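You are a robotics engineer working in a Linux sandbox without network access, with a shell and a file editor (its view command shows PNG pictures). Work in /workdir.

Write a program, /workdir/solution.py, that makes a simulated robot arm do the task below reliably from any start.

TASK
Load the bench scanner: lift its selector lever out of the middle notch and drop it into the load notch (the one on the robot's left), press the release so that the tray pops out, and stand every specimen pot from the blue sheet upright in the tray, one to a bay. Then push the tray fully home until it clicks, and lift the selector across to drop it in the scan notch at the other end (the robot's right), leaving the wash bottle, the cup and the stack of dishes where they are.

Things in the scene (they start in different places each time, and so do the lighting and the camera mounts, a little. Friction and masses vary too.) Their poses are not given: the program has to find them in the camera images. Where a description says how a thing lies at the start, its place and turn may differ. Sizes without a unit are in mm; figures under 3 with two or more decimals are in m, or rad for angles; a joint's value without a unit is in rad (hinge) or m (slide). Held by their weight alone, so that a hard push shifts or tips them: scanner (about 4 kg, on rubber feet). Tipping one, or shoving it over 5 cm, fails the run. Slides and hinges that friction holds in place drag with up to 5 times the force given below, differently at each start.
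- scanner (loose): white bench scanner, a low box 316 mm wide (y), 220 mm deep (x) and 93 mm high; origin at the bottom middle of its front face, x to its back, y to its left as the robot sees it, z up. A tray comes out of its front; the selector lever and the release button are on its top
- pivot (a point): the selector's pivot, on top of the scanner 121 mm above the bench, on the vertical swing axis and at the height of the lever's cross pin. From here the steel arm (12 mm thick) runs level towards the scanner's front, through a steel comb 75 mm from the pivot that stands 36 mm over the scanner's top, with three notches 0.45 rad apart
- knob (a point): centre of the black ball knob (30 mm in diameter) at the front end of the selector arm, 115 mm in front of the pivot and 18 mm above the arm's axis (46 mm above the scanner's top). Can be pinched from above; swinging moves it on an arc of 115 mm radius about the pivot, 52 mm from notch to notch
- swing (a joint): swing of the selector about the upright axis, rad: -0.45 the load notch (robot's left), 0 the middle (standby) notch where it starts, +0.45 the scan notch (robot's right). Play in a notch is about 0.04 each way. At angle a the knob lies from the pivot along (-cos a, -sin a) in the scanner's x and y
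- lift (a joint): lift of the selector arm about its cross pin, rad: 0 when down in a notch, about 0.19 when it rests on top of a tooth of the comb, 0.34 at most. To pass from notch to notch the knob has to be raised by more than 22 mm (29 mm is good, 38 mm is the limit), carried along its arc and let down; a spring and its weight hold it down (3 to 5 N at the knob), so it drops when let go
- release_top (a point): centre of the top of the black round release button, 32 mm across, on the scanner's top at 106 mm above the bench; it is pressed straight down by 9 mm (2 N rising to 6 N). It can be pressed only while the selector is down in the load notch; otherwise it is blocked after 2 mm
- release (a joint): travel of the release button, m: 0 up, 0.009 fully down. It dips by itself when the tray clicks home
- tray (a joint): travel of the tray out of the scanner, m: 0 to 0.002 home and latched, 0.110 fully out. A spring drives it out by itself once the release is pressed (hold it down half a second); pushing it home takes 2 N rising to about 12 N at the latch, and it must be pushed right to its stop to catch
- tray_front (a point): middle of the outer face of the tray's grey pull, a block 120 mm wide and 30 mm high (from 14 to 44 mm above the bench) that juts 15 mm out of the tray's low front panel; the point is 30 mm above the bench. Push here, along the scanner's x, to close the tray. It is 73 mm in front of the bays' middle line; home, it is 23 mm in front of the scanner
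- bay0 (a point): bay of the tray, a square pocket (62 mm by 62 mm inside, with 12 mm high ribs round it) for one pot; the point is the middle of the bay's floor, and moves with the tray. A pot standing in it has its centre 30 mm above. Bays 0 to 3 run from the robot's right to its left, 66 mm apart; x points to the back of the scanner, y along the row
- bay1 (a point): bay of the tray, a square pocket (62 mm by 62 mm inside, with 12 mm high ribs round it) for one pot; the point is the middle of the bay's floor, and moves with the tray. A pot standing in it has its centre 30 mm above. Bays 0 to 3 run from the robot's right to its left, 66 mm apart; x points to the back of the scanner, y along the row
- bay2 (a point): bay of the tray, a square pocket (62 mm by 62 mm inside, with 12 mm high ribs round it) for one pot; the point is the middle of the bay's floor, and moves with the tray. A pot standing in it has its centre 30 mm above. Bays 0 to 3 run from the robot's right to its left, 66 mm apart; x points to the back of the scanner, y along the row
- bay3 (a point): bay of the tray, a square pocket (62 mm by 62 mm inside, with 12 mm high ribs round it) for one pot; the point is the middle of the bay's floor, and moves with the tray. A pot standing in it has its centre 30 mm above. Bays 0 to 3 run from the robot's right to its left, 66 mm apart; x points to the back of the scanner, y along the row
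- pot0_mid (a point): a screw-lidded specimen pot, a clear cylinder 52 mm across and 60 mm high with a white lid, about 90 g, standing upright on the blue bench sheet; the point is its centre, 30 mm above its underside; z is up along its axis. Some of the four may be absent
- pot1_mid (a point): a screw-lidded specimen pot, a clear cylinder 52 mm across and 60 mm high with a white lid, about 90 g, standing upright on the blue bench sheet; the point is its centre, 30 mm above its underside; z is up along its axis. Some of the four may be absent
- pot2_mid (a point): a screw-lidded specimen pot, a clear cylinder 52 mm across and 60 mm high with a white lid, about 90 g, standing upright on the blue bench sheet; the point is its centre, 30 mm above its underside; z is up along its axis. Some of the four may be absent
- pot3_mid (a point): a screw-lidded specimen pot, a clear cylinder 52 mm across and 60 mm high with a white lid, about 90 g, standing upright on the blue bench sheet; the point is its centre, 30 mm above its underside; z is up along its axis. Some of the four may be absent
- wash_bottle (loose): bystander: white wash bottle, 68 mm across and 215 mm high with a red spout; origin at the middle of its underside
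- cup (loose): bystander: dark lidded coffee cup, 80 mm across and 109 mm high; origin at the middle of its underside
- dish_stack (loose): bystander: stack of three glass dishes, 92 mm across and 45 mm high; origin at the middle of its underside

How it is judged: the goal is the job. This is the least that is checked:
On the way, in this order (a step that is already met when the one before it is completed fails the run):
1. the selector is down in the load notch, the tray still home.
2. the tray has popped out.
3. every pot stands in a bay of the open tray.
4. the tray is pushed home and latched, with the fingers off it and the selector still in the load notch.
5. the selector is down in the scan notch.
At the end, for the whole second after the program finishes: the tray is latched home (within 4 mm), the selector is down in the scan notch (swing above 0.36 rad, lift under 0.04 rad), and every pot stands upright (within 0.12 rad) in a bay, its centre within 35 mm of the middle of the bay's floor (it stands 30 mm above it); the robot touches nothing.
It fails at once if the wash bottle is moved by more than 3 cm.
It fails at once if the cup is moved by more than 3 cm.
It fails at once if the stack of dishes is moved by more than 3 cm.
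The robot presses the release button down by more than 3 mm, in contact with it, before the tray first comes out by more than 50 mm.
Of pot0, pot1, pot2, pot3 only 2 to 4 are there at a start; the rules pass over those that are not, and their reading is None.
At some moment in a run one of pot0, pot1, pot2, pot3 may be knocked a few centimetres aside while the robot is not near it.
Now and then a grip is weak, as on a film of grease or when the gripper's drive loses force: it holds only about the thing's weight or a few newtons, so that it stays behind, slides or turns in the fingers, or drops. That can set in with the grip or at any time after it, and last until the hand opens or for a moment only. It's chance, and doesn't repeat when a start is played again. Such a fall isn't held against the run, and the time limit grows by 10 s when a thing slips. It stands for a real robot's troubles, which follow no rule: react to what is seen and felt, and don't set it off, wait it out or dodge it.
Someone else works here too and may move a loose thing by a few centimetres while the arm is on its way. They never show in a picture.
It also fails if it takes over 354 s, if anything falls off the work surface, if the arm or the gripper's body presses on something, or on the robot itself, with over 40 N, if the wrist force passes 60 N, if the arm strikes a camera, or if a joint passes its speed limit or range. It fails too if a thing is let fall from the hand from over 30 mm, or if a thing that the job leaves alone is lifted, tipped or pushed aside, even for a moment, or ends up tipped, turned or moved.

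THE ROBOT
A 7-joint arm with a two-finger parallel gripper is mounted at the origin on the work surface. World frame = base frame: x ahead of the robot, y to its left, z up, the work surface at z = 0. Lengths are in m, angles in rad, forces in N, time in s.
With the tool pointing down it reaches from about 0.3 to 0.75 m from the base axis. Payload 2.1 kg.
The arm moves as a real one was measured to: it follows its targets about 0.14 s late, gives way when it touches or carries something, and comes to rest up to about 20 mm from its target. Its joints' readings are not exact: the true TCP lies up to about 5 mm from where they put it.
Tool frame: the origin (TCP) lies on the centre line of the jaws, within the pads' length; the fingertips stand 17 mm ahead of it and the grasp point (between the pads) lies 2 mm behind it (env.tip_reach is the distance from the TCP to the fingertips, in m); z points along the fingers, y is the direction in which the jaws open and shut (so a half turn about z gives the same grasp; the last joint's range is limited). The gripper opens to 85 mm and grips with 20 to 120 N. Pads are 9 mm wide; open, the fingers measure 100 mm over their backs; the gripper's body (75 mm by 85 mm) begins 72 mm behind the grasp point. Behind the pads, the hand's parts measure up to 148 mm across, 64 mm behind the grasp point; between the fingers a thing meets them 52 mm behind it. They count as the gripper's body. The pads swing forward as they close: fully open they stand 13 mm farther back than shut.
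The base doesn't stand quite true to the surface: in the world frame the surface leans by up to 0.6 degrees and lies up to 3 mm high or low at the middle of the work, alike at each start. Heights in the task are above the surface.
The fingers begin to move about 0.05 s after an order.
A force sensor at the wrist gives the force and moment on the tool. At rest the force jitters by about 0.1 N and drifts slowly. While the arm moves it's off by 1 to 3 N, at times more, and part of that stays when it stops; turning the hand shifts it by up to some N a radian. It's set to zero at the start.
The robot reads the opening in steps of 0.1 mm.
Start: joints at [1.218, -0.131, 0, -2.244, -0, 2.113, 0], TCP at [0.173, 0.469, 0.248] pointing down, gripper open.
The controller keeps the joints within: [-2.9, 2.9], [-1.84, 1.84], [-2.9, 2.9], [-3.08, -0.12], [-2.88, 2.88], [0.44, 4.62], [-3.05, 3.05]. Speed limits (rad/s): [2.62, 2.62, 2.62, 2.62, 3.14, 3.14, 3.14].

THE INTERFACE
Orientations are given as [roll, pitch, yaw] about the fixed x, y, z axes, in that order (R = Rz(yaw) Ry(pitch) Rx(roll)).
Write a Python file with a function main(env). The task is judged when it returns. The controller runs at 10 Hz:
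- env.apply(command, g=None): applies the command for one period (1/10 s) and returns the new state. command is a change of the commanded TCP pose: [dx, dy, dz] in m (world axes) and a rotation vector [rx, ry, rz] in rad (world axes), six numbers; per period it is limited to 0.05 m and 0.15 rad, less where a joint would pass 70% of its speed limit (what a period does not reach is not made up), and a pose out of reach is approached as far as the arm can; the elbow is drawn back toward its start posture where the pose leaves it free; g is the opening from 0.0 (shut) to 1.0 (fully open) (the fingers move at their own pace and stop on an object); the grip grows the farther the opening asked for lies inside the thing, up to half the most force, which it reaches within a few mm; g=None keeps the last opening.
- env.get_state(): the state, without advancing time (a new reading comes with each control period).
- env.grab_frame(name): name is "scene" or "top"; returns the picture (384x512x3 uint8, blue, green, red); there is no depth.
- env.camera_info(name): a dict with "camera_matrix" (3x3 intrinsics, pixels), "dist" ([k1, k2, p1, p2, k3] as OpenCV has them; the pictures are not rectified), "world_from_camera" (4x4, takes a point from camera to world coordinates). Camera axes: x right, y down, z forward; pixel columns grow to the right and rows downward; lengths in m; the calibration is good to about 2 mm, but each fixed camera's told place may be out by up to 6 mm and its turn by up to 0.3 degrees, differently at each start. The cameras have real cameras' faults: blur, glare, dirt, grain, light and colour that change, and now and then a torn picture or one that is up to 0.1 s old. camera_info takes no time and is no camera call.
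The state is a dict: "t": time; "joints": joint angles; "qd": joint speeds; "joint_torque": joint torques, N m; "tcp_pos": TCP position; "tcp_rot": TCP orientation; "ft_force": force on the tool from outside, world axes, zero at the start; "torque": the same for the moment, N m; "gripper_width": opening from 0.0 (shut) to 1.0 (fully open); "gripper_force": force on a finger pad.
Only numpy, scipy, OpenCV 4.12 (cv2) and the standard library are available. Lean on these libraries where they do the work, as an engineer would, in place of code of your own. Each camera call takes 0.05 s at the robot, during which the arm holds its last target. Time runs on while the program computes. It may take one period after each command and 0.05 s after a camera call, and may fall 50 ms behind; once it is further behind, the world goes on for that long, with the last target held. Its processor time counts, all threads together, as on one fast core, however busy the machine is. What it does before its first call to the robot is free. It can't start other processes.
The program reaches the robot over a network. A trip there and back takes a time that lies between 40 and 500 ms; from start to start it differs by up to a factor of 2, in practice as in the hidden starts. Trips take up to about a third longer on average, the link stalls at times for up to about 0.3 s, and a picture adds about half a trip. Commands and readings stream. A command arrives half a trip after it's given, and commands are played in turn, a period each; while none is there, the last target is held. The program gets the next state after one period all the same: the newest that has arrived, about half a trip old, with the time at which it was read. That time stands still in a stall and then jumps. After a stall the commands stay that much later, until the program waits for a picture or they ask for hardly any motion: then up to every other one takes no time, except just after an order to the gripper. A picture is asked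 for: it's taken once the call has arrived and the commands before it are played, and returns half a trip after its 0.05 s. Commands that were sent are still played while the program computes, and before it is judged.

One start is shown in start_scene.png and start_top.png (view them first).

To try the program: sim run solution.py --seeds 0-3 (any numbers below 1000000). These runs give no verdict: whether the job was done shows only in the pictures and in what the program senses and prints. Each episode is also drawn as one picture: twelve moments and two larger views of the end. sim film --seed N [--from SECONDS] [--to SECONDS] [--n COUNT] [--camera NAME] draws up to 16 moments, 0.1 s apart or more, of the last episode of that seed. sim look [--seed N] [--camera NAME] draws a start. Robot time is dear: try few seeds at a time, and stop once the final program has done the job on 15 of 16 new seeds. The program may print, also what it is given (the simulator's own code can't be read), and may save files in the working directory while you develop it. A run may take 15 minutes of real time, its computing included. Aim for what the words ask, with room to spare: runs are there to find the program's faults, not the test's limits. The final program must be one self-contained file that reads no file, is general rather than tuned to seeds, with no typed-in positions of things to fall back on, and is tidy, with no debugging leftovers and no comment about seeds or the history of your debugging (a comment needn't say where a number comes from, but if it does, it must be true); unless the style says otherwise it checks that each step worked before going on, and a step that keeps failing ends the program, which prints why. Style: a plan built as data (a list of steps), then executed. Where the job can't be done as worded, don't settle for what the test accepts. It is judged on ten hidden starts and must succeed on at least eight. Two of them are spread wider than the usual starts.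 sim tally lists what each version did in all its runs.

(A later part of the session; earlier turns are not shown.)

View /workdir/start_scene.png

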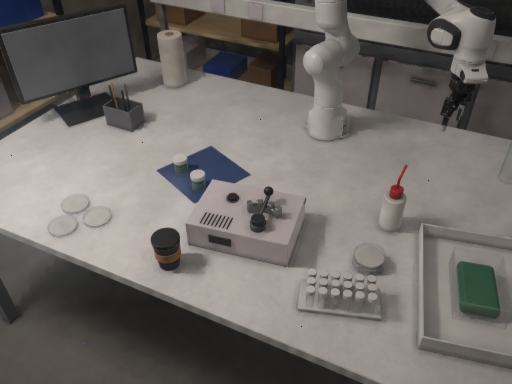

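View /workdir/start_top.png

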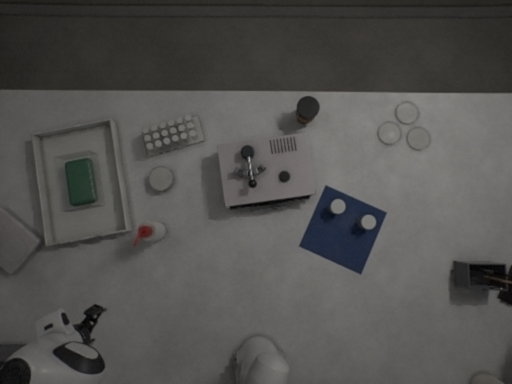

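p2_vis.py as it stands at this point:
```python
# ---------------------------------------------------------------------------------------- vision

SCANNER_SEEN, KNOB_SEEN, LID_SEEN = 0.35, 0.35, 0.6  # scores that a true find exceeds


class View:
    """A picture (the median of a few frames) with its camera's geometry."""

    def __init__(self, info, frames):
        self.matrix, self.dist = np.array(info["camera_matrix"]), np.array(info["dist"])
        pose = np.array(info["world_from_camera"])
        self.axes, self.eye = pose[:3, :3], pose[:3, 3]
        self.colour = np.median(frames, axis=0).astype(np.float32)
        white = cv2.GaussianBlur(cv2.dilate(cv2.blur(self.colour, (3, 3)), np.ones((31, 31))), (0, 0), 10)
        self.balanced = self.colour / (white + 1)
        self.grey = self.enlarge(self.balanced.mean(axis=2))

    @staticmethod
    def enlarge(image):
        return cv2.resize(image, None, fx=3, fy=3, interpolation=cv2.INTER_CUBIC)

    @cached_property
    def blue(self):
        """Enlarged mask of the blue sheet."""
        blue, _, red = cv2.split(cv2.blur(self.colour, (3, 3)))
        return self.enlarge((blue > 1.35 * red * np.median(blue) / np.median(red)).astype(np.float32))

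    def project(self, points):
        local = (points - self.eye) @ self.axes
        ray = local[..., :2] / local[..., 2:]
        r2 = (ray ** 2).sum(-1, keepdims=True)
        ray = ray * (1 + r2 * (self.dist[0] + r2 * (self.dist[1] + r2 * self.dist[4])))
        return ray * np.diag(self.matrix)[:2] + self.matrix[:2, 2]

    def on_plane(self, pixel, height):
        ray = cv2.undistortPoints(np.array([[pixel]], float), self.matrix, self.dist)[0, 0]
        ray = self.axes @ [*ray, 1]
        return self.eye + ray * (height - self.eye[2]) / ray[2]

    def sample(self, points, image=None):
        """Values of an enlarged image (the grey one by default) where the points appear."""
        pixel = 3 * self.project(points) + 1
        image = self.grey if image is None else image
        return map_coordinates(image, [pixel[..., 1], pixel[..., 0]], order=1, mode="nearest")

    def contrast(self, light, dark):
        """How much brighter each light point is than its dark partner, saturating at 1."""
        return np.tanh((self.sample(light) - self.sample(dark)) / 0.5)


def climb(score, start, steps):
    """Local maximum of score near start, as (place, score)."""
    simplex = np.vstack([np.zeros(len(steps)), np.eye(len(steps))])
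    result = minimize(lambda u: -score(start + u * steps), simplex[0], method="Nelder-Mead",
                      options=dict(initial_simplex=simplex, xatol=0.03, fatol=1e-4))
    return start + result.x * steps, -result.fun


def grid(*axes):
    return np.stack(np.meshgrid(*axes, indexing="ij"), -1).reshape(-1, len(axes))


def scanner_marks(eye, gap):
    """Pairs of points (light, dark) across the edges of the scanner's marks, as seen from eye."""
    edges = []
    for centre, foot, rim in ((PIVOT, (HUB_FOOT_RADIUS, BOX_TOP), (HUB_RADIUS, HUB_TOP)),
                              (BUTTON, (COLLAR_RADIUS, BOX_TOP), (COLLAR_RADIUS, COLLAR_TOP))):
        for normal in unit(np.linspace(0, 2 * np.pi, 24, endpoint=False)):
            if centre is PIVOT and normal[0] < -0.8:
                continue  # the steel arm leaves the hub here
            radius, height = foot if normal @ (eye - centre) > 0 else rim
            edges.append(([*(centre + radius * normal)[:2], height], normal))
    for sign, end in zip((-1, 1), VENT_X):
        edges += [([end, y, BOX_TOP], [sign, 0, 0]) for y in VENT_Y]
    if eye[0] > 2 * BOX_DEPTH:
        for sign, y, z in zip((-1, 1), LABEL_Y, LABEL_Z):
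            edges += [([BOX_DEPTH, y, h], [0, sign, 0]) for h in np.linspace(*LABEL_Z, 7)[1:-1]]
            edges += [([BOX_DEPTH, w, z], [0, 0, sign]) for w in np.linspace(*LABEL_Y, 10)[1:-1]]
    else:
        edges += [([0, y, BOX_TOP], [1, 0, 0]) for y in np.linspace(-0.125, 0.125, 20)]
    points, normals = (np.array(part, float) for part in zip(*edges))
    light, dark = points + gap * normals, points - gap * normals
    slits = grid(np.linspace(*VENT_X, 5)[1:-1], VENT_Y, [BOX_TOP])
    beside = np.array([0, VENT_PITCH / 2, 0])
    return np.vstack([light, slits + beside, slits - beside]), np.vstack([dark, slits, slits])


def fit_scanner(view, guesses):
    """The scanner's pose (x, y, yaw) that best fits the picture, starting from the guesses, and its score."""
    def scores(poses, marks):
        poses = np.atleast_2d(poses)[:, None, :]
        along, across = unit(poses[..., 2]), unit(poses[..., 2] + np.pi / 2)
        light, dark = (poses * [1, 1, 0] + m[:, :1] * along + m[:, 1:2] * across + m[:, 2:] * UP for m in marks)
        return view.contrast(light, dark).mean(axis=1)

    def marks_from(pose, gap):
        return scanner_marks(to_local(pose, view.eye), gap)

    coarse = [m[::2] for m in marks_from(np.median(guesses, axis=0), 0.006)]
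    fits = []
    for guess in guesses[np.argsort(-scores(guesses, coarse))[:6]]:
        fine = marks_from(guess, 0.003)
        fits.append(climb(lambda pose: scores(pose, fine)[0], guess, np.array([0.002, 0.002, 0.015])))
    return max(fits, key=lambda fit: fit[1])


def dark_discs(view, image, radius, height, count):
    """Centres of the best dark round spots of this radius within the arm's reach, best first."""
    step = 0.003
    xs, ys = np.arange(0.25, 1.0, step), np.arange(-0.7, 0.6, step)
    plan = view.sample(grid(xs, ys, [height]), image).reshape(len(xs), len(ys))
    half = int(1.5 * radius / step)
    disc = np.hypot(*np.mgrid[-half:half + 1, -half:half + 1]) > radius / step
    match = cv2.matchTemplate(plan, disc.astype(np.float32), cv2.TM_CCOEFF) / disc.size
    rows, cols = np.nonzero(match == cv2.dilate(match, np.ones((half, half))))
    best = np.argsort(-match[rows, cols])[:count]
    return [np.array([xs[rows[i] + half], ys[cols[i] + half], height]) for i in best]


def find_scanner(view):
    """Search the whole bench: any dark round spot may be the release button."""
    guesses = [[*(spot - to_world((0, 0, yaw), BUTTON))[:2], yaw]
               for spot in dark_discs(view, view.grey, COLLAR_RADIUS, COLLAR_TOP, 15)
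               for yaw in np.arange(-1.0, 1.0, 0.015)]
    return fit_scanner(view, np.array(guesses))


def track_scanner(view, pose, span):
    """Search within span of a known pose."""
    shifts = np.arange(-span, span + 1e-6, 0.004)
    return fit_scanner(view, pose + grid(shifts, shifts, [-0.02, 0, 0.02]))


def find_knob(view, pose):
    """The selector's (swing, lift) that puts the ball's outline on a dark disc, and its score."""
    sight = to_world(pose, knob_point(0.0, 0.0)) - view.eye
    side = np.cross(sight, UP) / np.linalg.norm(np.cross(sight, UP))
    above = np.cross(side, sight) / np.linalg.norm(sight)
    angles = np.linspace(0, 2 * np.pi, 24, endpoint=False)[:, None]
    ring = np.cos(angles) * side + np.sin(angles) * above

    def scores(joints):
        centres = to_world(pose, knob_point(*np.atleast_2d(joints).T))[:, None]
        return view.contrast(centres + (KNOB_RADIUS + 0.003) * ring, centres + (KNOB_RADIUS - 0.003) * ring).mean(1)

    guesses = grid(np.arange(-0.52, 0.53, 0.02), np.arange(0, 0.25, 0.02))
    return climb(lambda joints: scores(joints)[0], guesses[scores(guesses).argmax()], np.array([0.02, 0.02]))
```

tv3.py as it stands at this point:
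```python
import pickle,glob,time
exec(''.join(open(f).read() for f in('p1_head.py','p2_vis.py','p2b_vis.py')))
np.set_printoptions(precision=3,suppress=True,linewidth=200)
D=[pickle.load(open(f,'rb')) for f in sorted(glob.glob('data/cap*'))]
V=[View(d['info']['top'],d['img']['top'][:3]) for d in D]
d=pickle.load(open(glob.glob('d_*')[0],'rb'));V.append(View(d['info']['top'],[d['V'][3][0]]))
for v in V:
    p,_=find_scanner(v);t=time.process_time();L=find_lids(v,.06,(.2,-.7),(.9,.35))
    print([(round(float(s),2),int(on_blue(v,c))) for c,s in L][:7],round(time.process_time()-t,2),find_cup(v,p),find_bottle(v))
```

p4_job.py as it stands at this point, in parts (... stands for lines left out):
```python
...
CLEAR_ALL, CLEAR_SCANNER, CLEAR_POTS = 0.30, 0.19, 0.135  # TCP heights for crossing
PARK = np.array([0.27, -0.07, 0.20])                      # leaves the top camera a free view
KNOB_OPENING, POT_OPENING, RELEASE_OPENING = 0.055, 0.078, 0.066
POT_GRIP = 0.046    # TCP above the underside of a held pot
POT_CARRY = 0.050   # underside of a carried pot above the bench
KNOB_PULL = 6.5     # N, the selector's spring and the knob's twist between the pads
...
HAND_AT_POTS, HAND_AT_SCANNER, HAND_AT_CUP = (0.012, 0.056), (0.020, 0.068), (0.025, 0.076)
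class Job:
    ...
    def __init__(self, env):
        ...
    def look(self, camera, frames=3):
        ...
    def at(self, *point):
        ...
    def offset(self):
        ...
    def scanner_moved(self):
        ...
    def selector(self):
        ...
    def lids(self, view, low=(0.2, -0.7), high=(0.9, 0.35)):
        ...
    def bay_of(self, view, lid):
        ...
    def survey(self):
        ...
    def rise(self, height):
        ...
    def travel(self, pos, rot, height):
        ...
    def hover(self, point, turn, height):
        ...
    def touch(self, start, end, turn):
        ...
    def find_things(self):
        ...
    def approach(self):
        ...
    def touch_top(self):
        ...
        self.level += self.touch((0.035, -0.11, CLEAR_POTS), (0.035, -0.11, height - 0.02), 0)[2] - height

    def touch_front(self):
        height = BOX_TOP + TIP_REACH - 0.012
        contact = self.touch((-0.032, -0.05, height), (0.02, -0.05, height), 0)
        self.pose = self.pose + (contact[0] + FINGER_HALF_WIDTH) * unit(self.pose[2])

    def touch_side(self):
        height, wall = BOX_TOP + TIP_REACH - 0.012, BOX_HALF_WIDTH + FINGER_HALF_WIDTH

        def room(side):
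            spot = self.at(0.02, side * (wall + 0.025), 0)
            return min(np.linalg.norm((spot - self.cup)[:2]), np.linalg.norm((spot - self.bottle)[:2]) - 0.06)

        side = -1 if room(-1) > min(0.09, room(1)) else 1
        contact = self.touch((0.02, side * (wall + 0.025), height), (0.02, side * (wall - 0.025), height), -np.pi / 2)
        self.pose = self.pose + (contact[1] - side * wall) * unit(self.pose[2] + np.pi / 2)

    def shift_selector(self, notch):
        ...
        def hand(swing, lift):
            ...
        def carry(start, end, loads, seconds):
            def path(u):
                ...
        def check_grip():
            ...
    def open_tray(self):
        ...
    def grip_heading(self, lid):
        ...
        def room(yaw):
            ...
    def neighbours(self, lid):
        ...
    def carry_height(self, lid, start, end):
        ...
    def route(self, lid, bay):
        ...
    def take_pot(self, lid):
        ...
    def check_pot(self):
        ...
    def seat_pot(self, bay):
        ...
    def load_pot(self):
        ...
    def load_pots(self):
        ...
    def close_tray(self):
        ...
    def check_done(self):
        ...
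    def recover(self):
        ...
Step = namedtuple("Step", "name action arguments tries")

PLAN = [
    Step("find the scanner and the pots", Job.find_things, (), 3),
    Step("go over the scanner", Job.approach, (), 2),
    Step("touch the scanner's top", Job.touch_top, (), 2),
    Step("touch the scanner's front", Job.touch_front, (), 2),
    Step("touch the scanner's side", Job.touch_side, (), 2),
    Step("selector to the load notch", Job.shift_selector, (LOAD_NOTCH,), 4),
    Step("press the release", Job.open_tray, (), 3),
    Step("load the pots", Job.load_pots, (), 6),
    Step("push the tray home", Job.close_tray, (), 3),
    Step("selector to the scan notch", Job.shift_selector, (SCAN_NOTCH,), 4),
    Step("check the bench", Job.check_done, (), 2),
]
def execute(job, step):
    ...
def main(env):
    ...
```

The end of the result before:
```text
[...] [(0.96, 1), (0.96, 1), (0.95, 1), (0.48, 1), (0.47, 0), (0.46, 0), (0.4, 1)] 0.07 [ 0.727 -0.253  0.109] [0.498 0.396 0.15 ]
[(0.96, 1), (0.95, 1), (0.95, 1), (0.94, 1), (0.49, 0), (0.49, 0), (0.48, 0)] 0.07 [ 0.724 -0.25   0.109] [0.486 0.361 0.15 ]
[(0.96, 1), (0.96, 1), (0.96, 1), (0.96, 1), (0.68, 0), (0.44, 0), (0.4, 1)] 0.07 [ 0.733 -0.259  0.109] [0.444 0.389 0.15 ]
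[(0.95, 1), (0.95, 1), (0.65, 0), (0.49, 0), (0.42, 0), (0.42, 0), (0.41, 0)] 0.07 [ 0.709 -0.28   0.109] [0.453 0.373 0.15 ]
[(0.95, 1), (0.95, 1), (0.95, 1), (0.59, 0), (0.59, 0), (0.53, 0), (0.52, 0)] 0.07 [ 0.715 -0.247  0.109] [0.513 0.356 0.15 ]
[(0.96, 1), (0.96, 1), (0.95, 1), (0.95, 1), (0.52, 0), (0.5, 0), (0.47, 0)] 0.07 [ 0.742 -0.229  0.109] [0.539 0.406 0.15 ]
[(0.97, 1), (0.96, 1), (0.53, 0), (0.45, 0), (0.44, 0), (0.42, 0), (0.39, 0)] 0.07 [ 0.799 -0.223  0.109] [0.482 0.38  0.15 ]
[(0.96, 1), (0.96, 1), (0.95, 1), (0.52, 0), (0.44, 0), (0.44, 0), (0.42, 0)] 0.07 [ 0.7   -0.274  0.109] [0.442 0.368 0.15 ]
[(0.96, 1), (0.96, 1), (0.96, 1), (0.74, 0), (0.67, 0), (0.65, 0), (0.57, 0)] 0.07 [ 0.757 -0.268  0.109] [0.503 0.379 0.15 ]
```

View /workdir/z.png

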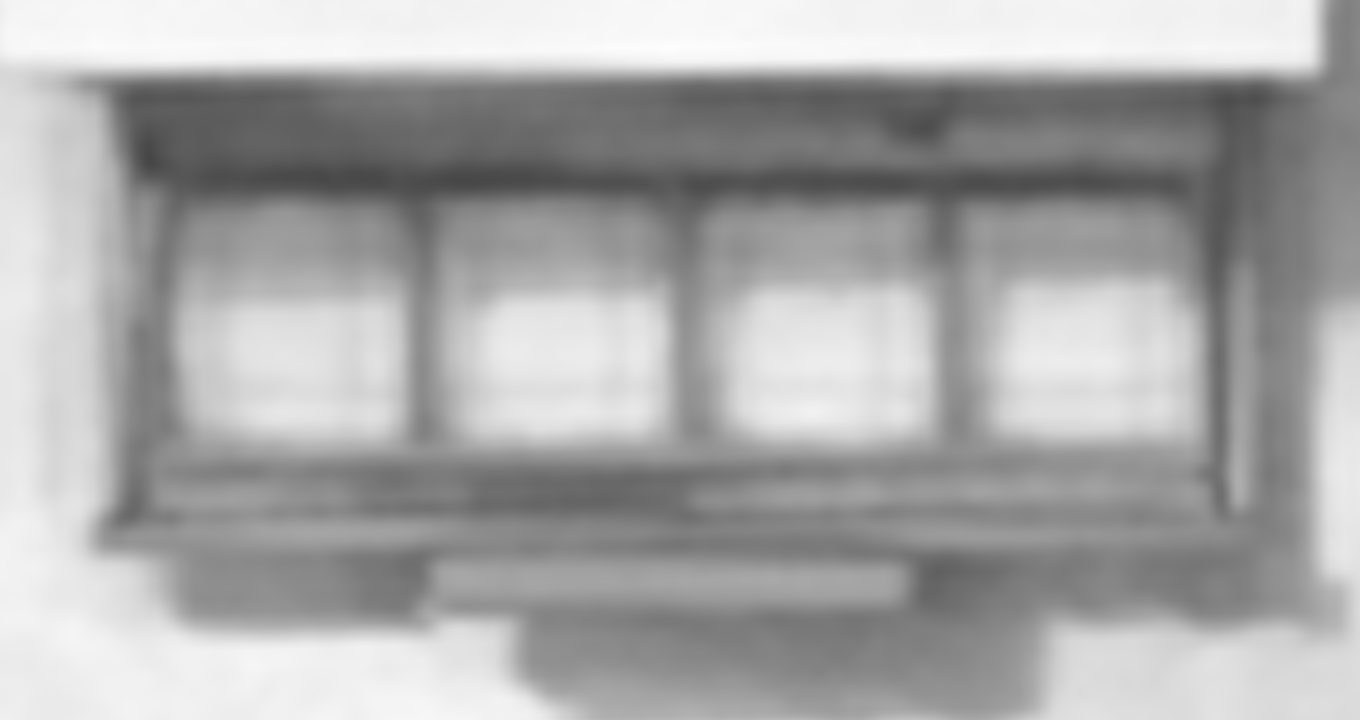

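```bash
cd /workdir; python3 - <<'E'
s=open('p2_vis.py').read()
s=s.replace("cv2.split(cv2.blur(self.colour, (3, 3)))","cv2.split(cv2.blur(self.balanced, (3, 3)))").replace("blue > 1.35 * red * np.median(blue) / np.median(red)","blue > 1.25 * red")
open('p2_vis.py','w').write(s)
s=open('p2b_vis.py').read()
s+='''def tray_is_out(view, pose):
    """Whether the dark ribs between the pale bays show where a tray that is fully out has them."""
    ribs = grid(BAY_X + np.linspace(-0.026, 0.022, 7), (BAY_Y[1:] + BAY_Y[:-1]) / 2, [BAY_FLOOR + 0.008])
    beside = np.array([0, 0.016, 0])
    dark, left, right = (view.sample(to_world(pose, points)) for points in (ribs, ribs + beside, ribs - beside))
    return np.median(np.minimum(left, right) / dark) > 1.08


'''
open('p2b_vis.py','w').write(s)
E
python3 tv3.py | cut -c1-60,85-
cat > hook.py <<'E'

import pickle,os,time
np.set_printoptions(precision=1,suppress=True,linewidth=200)
_LOG=[];_V=[];_J=[]
def _wrap(cls,name,after):
    f=getattr(cls,name)
    def g(self,*a,**k):
        r=f(self,*a,**k);after(self,r,*a,**k);return r
    setattr(cls,name,g)
_wrap(Job,'__init__',lambda s,r,*a:_J.append(s))
_wrap(Arm,'step',lambda a,r,*x:_LOG.append([a.state['t'],*a.pos,*a.tcp,*a.force,*a.trim,a.width,a.state['gripper_force'],*a.state['torque'],*a.state['tcp_rot']]))
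_wrap(Job,'look',lambda s,r,cam,*a:_V.append(dict(t=s.arm.state['t'],cam=cam,img=r.colour.astype('u1'),top=s.top_pose,scene=s.scene_pose,filled=set(s.filled))))
def _loc(j,p): return to_local(j.pose,p-j.level*UP)*1e3
_wrap(Job,'touch_side',lambda s,r:print('   offset',s.offset*1e3))
_wrap(Job,'selector',lambda s,r:print('   selector',r*100))
_wrap(Job,'survey',lambda s,v:print('   survey %.1f'%s.arm.state['t'],s.filled,[(to_local(s.top_pose,v.on_plane(v.project(c),.072))[:2]*1e3,round(float(q),2)) for c,q in find_lids(v,.06,(.2,-.7),(.9,.35))[:s.pot_count+1]]))
_wrap(Job,'seat_pot',lambda s,r,b:print('   seat %.1f'%s.arm.state['t'],b,r,_loc(s,s.arm.tcp),'w %.1f'%(s.arm.width*1e3)))
_main=main
def main(env):
    try:_main(env)
    finally:
        j=_J[0];k='%d'%round(j.top_pose[0]*1e3)+'_%d'%os.getpid();print('   log',k)
        pickle.dump(dict(log=np.array(_LOG),V=_V,pose=j.pose,level=j.level,info={n:env.camera_info(n) for n in('top','scene')}),open('logs/%s.pkl'%k,'wb'))
E
mkdir -p logs; cat > mk.sh <<'E'
cat p1_head.py p2_vis.py p2b_vis.py p3_arm.py p4_job.py > solution.py; cat solution.py hook.py > t.py
E
sh mk.sh; sim run t.py --seeds 0-1
```

```text
[(0.96, 1), (0.96, 1), (0.96, 1), (0.96, 1), (0.47, 0), (0.4 0.763 -0.214  0.109] [0.48  0.397 0.15 ]
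[(0.96, 1), (0.95, 1), (0.94, 1), (0.59, 0), (0.46, 0), (0.4 0.754 -0.247  0.109] [0.453 0.398 0.15 ]
[(0.96, 1), (0.95, 1), (0.95, 1), (0.45, 0), (0.44, 0), (0.4 0.733 -0.244  0.109] [0.476 0.363 0.15 ]
[(0.96, 1), (0.96, 1), (0.96, 1), (0.54, 0), (0.51, 0), (0.4 0.757 -0.268  0.109] [0.503 0.379 0.15 ]
[(0.97, 1), (0.96, 1), (0.59, 0), (0.51, 1), (0.5, 0), (0.460.754 -0.268  0.109] [0.47  0.404 0.15 ]
[(0.95, 1), (0.95, 1), (0.94, 1), (0.55, 0), (0.55, 0), (0.4 0.766 -0.283  0.109] [0.488 0.368 0.15 ]
[(0.95, 1), (0.94, 1), (0.94, 1), (0.89, 1), (0.58, 0), (0.4 0.727 -0.199  0.109] [0.362 0.285 0.15 ]
[(0.96, 1), (0.95, 1), (0.95, 1), (0.58, 0), (0.49, 0), (0.4 0.745 -0.256  0.109] [0.515 0.332 0.15 ]
[(0.96, 1), (0.96, 1), (0.95, 1), (0.48, 1), (0.47, 0), (0.40.727 -0.253  0.109] [0.498 0.396 0.15 ]
[(0.96, 1), (0.95, 1), (0.95, 1), (0.94, 1), (0.49, 0), (0.4 0.724 -0.25   0.109] [0.486 0.361 0.15 ]
[(0.96, 1), (0.96, 1), (0.96, 1), (0.96, 1), (0.68, 0), (0.40.733 -0.259  0.109] [0.444 0.389 0.15 ]
[(0.95, 1), (0.95, 1), (0.65, 0), (0.49, 0), (0.42, 0), (0.4 0.709 -0.277  0.109] [0.453 0.373 0.15 ]
[(0.95, 1), (0.95, 1), (0.95, 1), (0.59, 0), (0.59, 0), (0.5 0.715 -0.247  0.109] [0.513 0.356 0.15 ]
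[(0.96, 1), (0.96, 1), (0.95, 1), (0.95, 1), (0.52, 0), (0.50.742 -0.229  0.109] [0.539 0.406 0.15 ]
[(0.97, 1), (0.96, 1), (0.53, 0), (0.45, 1), (0.44, 0), (0.4 0.799 -0.223  0.109] [0.482 0.38  0.15 ]
[(0.96, 1), (0.96, 1), (0.95, 1), (0.52, 0), (0.44, 0), (0.4 0.7   -0.274  0.109] [0.442 0.368 0.15 ]
[(0.96, 1), (0.96, 1), (0.96, 1), (0.74, 0), (0.67, 0), (0.6 0.757 -0.268  0.109] [0.503 0.379 0.15 ]
seed 0: ran (176.42 s, 1.34 s of it while the program computed)
  peaks (forces smoothed over 0.04 s; joint_speed as a share of its limit): {'wrist_N': 14.82, 'joint_speed': 0.46}; upsets: ['pot0 knocked at 46.3 s']
  printed:
    4 pots to load
      0.0 s  find the scanner and the pots: done
      6.6 s  go over the scanner: done
     12.5 s  touch the scanner's top: done
     19.6 s  touch the scanner's front: done
     28.9 s  touch the scanner's side: done
       selector [ 2.3 -0.4]
       selector [-45.3  -0.5]
     47.4 s  selector to the load notch: done
       survey 58.5 set() [(array([ -59. , -182.5]), 0.96), (array([ -76.7, -303.7]), 0.96), (array([-168.9, -155.4]), 0.96), (array([ -63.6, -100.1]), 0.82), (array([-237.7, -258.7]), 0.81)]
     58.5 s  press the release: done
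     71.7 s  load the pots: failed, the pot is not between the fingers (opening 2 mm)
       survey 75.3 set() [(array([ -59. , -182.5]), 0.96), (array([-168.9, -155.4]), 0.96), (array([ -76.7, -303.7]), 0.96), (array([-237.5, -259.3]), 0.91), (array([ -63.7, -100.1]), 0.82)]
       seat 99.7 3 True [-61.1  98.1  60.7] w 49.3
       survey 103.4 {3} [(array([ -76.7, -303.7]), 0.96), (array([ -59. , -182.5]), 0.96), (array([-57.3,  98.4]), 0.95), (array([-237.7, -258.9]), 0.91), (array([ -63.9, -100. ]), 0.81)]
    111.8 s  load the pots: failed, a finger came down on a pot
       survey 115.4 {3} [(array([ -76.6, -303.7]), 0.96), (array([ -57.1, -183. ]), 0.95), (array([-57.4,  98.4]), 0.95), (array([-237.7, -258.9]), 0.89), (array([ -63.9, -100. ]), 0.81)]
    130.4 s  load the pots: failed, the pot is not between the fingers (opening 0 mm)
       survey 134.5 {3} [(array([ -76.7, -303.7]), 0.96), (array([ -57.1, -183. ]), 0.95), (array([-57.4,  98.4]), 0.95), (array([-237.5, -259.3]), 0.89), (array([ -63.9, -100. ]), 0.81)]
    143.5 s  load the pots: failed, a finger came down on a pot
       survey 147.1 {3} [(array([ -76.6, -303.7]), 0.96), (array([ -54.3, -184.3]), 0.95), (array([-57.3,  98.4]), 0.95), (array([-237.8, -258.9]), 0.87), (array([ -63.9, -100. ]), 0.81)]
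    160.8 s  load the pots: failed, the pot is not between the fingers (opening 0 mm)
       survey 164.9 {3} [(array([ -76.7, -303.7]), 0.96), (array([ -54.2, -184.3]), 0.95), (array([-57.4,  98.4]), 0.95), (array([-237.5, -259.4]), 0.88), (array([ -63.9, -100. ]), 0.81)]
    174.7 s  load the pots: failed, a finger came down on a pot
    giving up: 'load the pots' failed 6 times
       log 590_12886
seed 1: ran (148.23 s, 1.17 s of it while the program computed)
  peaks (forces smoothed over 0.04 s; joint_speed as a share of its limit): {'wrist_N': 14.58, 'joint_speed': 0.43}; upsets: ['pot1 knocked at 38.7 s']
  printed:
    3 pots to load
      0.0 s  find the scanner and the pots: done
      6.5 s  go over the scanner: done
     12.4 s  touch the scanner's top: done
     19.7 s  touch the scanner's front: done
     28.3 s  touch the scanner's side: done
       selector [-0.  -2.1]
       selector [-44.2  -2.3]
     47.4 s  selector to the load notch: done
       survey 58.9 set() [(array([-154.6, -408.8]), 0.95), (array([ -27.3, -317.7]), 0.94), (array([-150. , -247.6]), 0.92), (array([-61.4, -99. ]), 0.82)]
     58.9 s  press the release: done
     69.0 s  load the pots: failed, a finger came down on a pot
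       survey 72.6 set() [(array([ -27.4, -317.7]), 0.94), (array([-154.5, -409. ]), 0.94), (array([-150.1, -248.5]), 0.91), (array([-61.6, -98.8]), 0.82)]
     85.3 s  load the pots: failed, the pot is not between the fingers (opening 0 mm)
       survey 89.1 set() [(array([ -27.4, -317.8]), 0.94), (array([-154.5, -408.9]), 0.94), (array([-149. , -246.3]), 0.92), (array([-61.4, -98.9]), 0.82)]
    102.2 s  load the pots: failed, the pot is not between the fingers (opening 0 mm)
       survey 106.0 set() [(array([ -27.3, -317.7]), 0.94), (array([-154.5, -409. ]), 0.93), (array([-147.8, -244. ]), 0.88), (array([-61.5, -98.9]), 0.82)]
    120.1 s  load the pots: failed, the pot is not between the fingers (opening 0 mm)
       survey 123.8 set() [(array([-154.5, -409. ]), 0.95), (array([ -27.4, -317.7]), 0.94), (array([-144.5, -242. ]), 0.86), (array([-61.5, -99. ]), 0.82)]
    133.3 s  load the pots: failed, a finger came down on a pot
       survey 136.8 set() [(array([ -27.3, -317.7]), 0.94), (array([-154.5, -409. ]), 0.94), (array([-144.2, -242.7]), 0.88), (array([-61.4, -99. ]), 0.82)]
    146.7 s  load the pots: failed, a finger came down on a pot
    giving up: 'load the pots' failed 6 times
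       log 585_12887
seed 0 drawn, picture: /workdir/pics/film_23_0.png
seed 1 drawn, picture: /workdir/pics/film_23_1.png
2 run
```

```bash
cd /workdir; cat > sv.py <<'E'
import pickle,glob,sys
exec(''.join(open(f).read() for f in('p1_head.py','p2_vis.py','p2b_vis.py')))
d=pickle.load(open(glob.glob('logs/%s*'%sys.argv[1])[0],'rb'));t0,t1=map(float,sys.argv[2:4]);cam=sys.argv[4] if len(sys.argv)>4 else 'top'
o=[]
for e in [e for e in d['V'] if e['cam']==cam and t0<=e['t']<=t1][:9]:
    v=View(d['info'][cam],[e['img']]);im=cv2.resize(e['img'],None,fx=2.5,fy=2.5,interpolation=cv2.INTER_CUBIC)
    if cam=='top':
      for c,s in find_lids(v,.06,(.2,-.7),(.9,.35)):
        if s>.55: cv2.putText(im,'%.2f'%s,tuple((v.project(c)*2.5+[-15,4]).astype(int)),0,.45,(0,0,255),1)
    im=im[280:780,450:1080].copy() if cam=='top' else im[250:750,300:930].copy();cv2.putText(im,'%.1f'%e['t'],(5,20),0,.7,(0,255,255),2);o.append(im)
while len(o)%3:o.append(o[0]*0)
cv2.imwrite('z.png',np.vstack([np.hstack(o[i:i+3]) for i in range(0,len(o),3)]))
E
python3 sv.py 590 55 135
```

View /workdir/z.png

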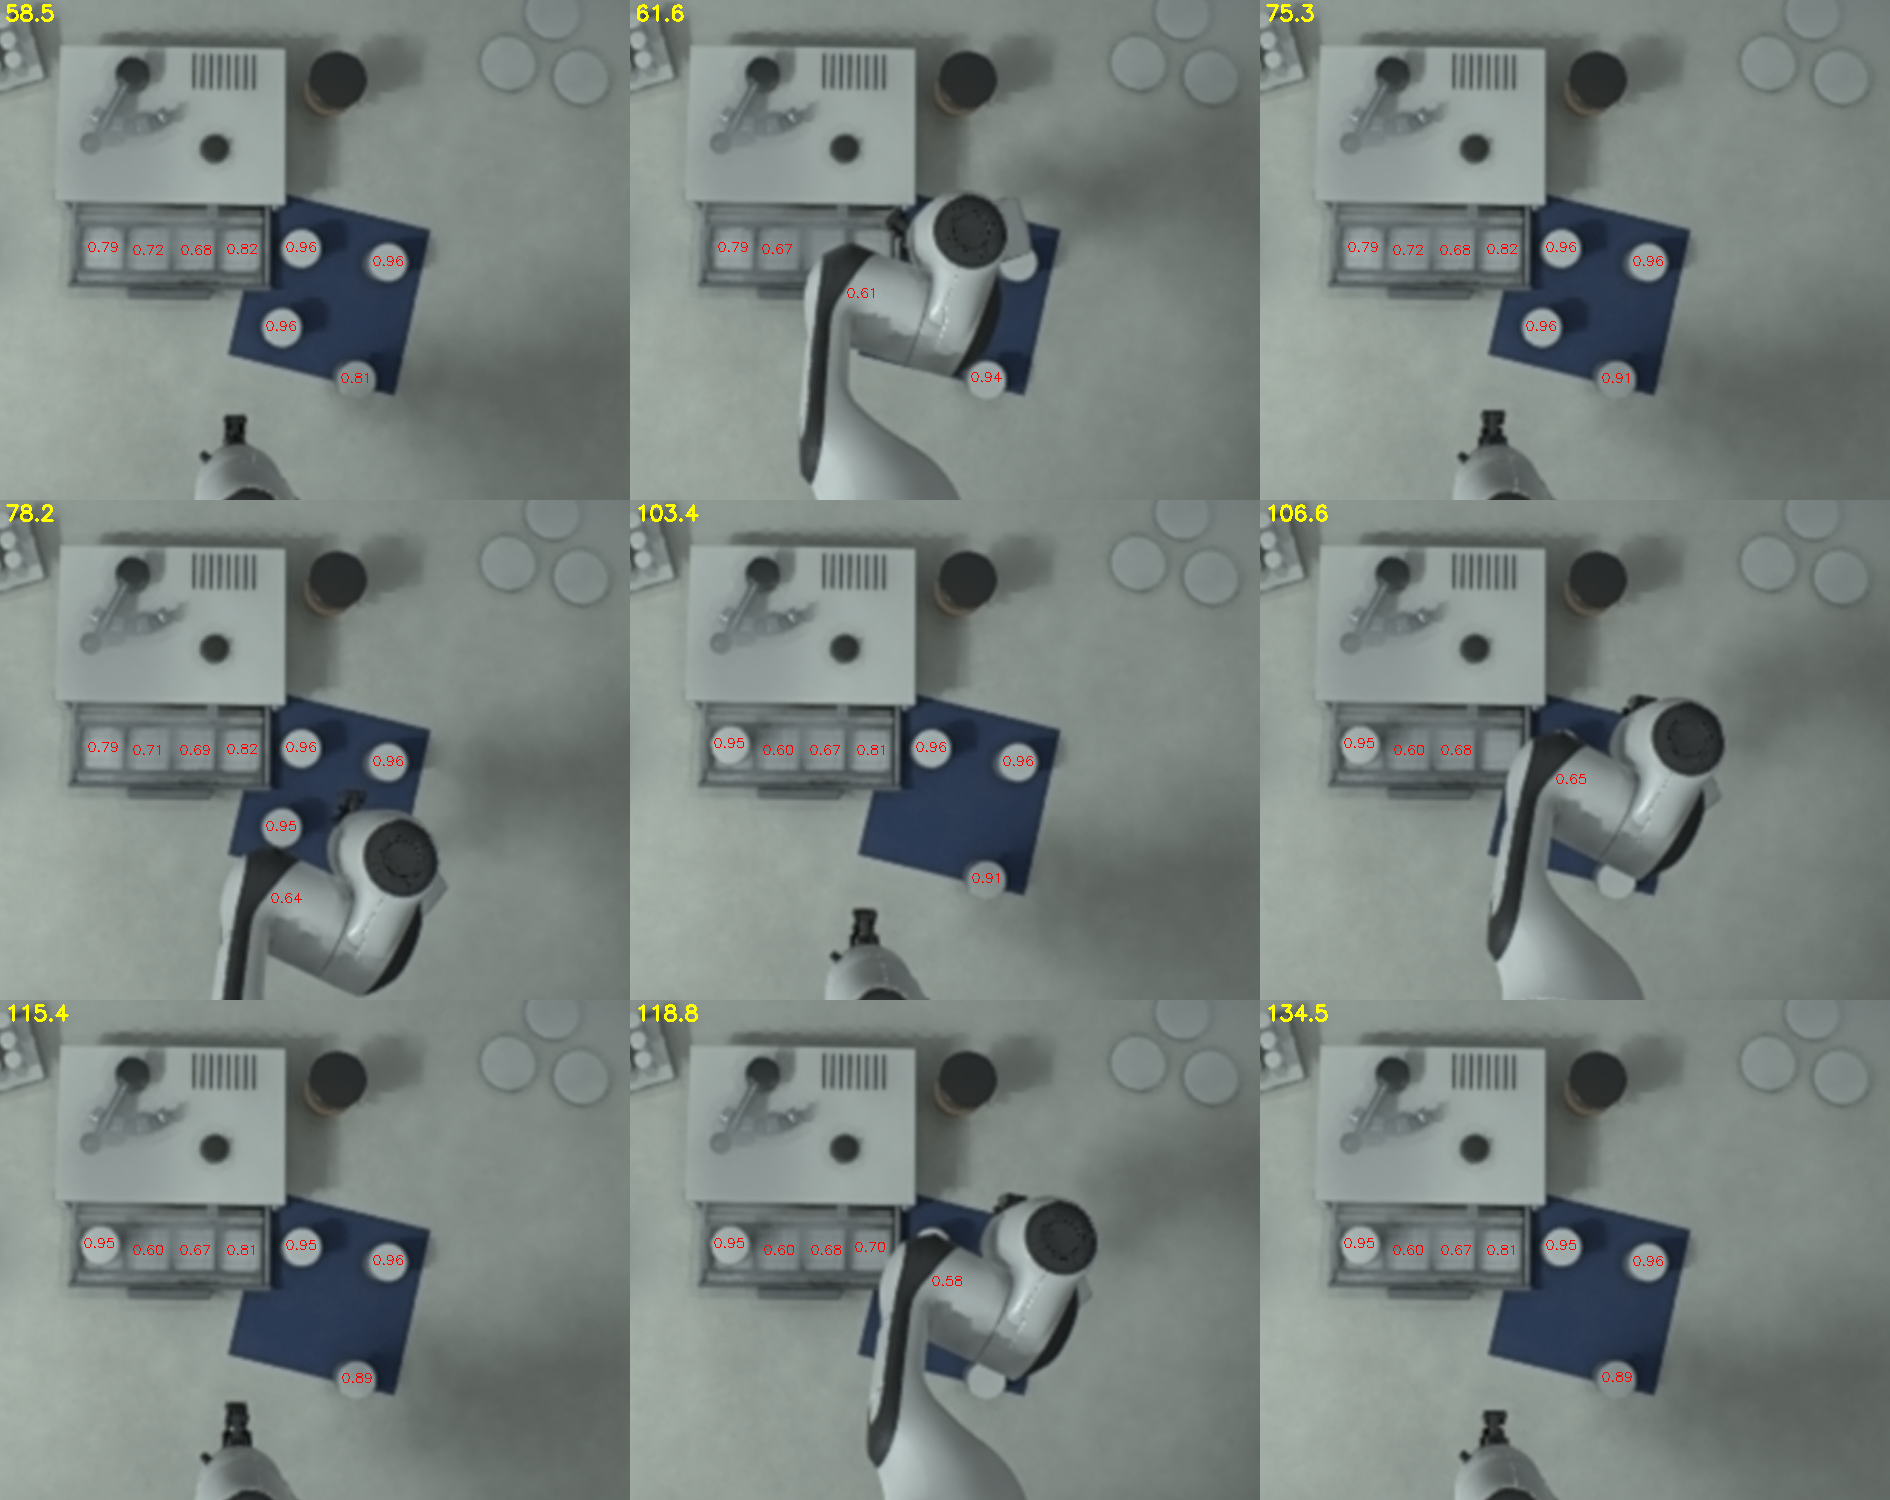

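```bash
cd /workdir; cat > ft.py <<'E'
import pickle,glob,sys
exec(''.join(open(f).read() for f in('p1_head.py','p2_vis.py','p2b_vis.py')))
np.set_printoptions(precision=2,suppress=True,linewidth=200)
for f in glob.glob('logs/*'):
  d=pickle.load(open(f,'rb'));E=[e for e in d['V'] if e['cam']=='top']
  for e in (E[1],E[5]):
    v=View(d['info']['top'],[e['img']]);print(f,e['t'])
    for c,s in find_lids(v,.06,(.2,-.7),(.9,.35)):
        if s<.45: continue
        n=unit(np.linspace(0,2*np.pi,32,endpoint=False));rims=c+LID_RADIUS*n-.006*((v.eye-c)@n.T>0)[:,None]*UP
        st=v.sample(rims-.003*n)-v.sample(rims+.003*n);st2=v.sample(rims+.003*n)-v.sample(rims+.009*n)
        print('  ',(to_local(e['top'],c)[:2]*1e3).round(),'%.2f'%s,np.percentile(st,[10,25,50]),np.percentile(st2,[25,50,75]),np.percentile(st-st2,[10,25,50]))
E
python3 ft.py; python3 sv.py 585 55 90
```

View /workdir/z.png

```text
logs/590_12886.pkl 58.525
   [ -58. -184.] 0.96 [0.51 0.53 0.55] [0.01 0.03 0.08] [0.34 0.47 0.52]
   [ -76. -306.] 0.96 [0.39 0.47 0.53] [0.01 0.02 0.08] [0.21 0.39 0.52]
   [-169. -157.] 0.96 [0.51 0.52 0.54] [0.   0.03 0.06] [0.47 0.5  0.54]
   [ -63. -101.] 0.82 [0.06 0.11 0.15] [0.08 0.12 0.19] [-0.14 -0.07 -0.  ]
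   [-239. -261.] 0.81 [0.05 0.08 0.31] [-0.03 -0.02 -0.01] [0.06 0.1  0.23]
   [-62.  95.] 0.79 [0.05 0.09 0.15] [0.04 0.12 0.14] [-0.11 -0.06  0.03]
   [-65.  31.] 0.72 [0.03 0.04 0.09] [-0.    0.08  0.13] [-0.12 -0.06 -0.  ]
   [-64. -36.] 0.68 [0.03 0.05 0.08] [-0.02  0.06  0.1 ] [-0.08 -0.04  0.01]
logs/590_12886.pkl 103.3917
   [ -76. -306.] 0.96 [0.38 0.47 0.54] [0.01 0.02 0.08] [0.21 0.39 0.52]
   [ -58. -184.] 0.96 [0.52 0.53 0.56] [0.01 0.03 0.08] [0.35 0.49 0.53]
   [-57. 100.] 0.95 [0.2  0.25 0.35] [-0.1  -0.05  0.03] [0.1  0.27 0.36]
   [-239. -261.] 0.91 [0.08 0.1  0.32] [-0.03 -0.02  0.  ] [0.1  0.12 0.24]
   [ -63. -101.] 0.81 [0.06 0.09 0.15] [0.08 0.12 0.19] [-0.14 -0.09  0.02]
   [-64. -36.] 0.67 [0.02 0.05 0.08] [-0.02  0.07  0.09] [-0.09 -0.05  0.  ]
   [-65.  30.] 0.60 [0.03 0.04 0.08] [0.02 0.07 0.11] [-0.07 -0.04 -0.01]
logs/585_12887.pkl 58.9167
   [-155. -412.] 0.95 [0.22 0.37 0.43] [-0.01 -0.01  0.08] [0.08 0.24 0.43]
   [ -26. -320.] 0.94 [0.32 0.42 0.48] [-0.02 -0.01  0.09] [0.19 0.35 0.49]
   [-150. -249.] 0.92 [0.12 0.15 0.33] [-0.11 -0.04 -0.02] [0.22 0.31 0.37]
   [-61. -99.] 0.82 [0.04 0.08 0.13] [0.03 0.08 0.15] [-0.12 -0.1   0.04]
   [-60. -32.] 0.80 [0.05 0.09 0.12] [0.05 0.08 0.12] [-0.08 -0.04  0.03]
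   [-60.  29.] 0.78 [0.06 0.09 0.13] [0.01 0.04 0.12] [-0.09 -0.04  0.08]
   [-58.  92.] 0.65 [0.05 0.07 0.1 ] [0.01 0.06 0.09] [-0.07 -0.02  0.05]
   [206.  -1.] 0.59 [0.01 0.02 0.1 ] [-0.01  0.01  0.12] [-0.06 -0.01  0.01]
   [  29. -134.] 0.46 [-0.    0.    0.03] [-0.01  0.    0.01] [-0.03 -0.    0.01]
logs/585_12887.pkl 89.0917
   [ -26. -320.] 0.94 [0.32 0.42 0.48] [-0.02 -0.01  0.09] [0.2  0.34 0.49]
   [-155. -412.] 0.94 [0.22 0.38 0.43] [-0.02 -0.    0.08] [0.09 0.25 0.42]
   [-149. -248.] 0.92 [0.11 0.13 0.33] [-0.12 -0.04 -0.02] [0.21 0.26 0.35]
   [-61. -99.] 0.82 [0.05 0.08 0.13] [0.03 0.08 0.16] [-0.13 -0.09  0.05]
   [-60. -32.] 0.80 [0.05 0.09 0.12] [0.04 0.08 0.12] [-0.08 -0.04  0.02]
   [-60.  29.] 0.78 [0.06 0.08 0.13] [0.01 0.04 0.12] [-0.1  -0.04  0.08]
   [-58.  92.] 0.65 [0.05 0.07 0.1 ] [0.01 0.05 0.09] [-0.07 -0.02  0.05]
   [206.  -1.] 0.60 [0.01 0.02 0.1 ] [-0.01  0.01  0.12] [-0.06 -0.01  0.01]
   [  29. -134.] 0.46 [-0.   -0.    0.03] [-0.01  0.    0.01] [-0.03 -0.    0.  ]
```

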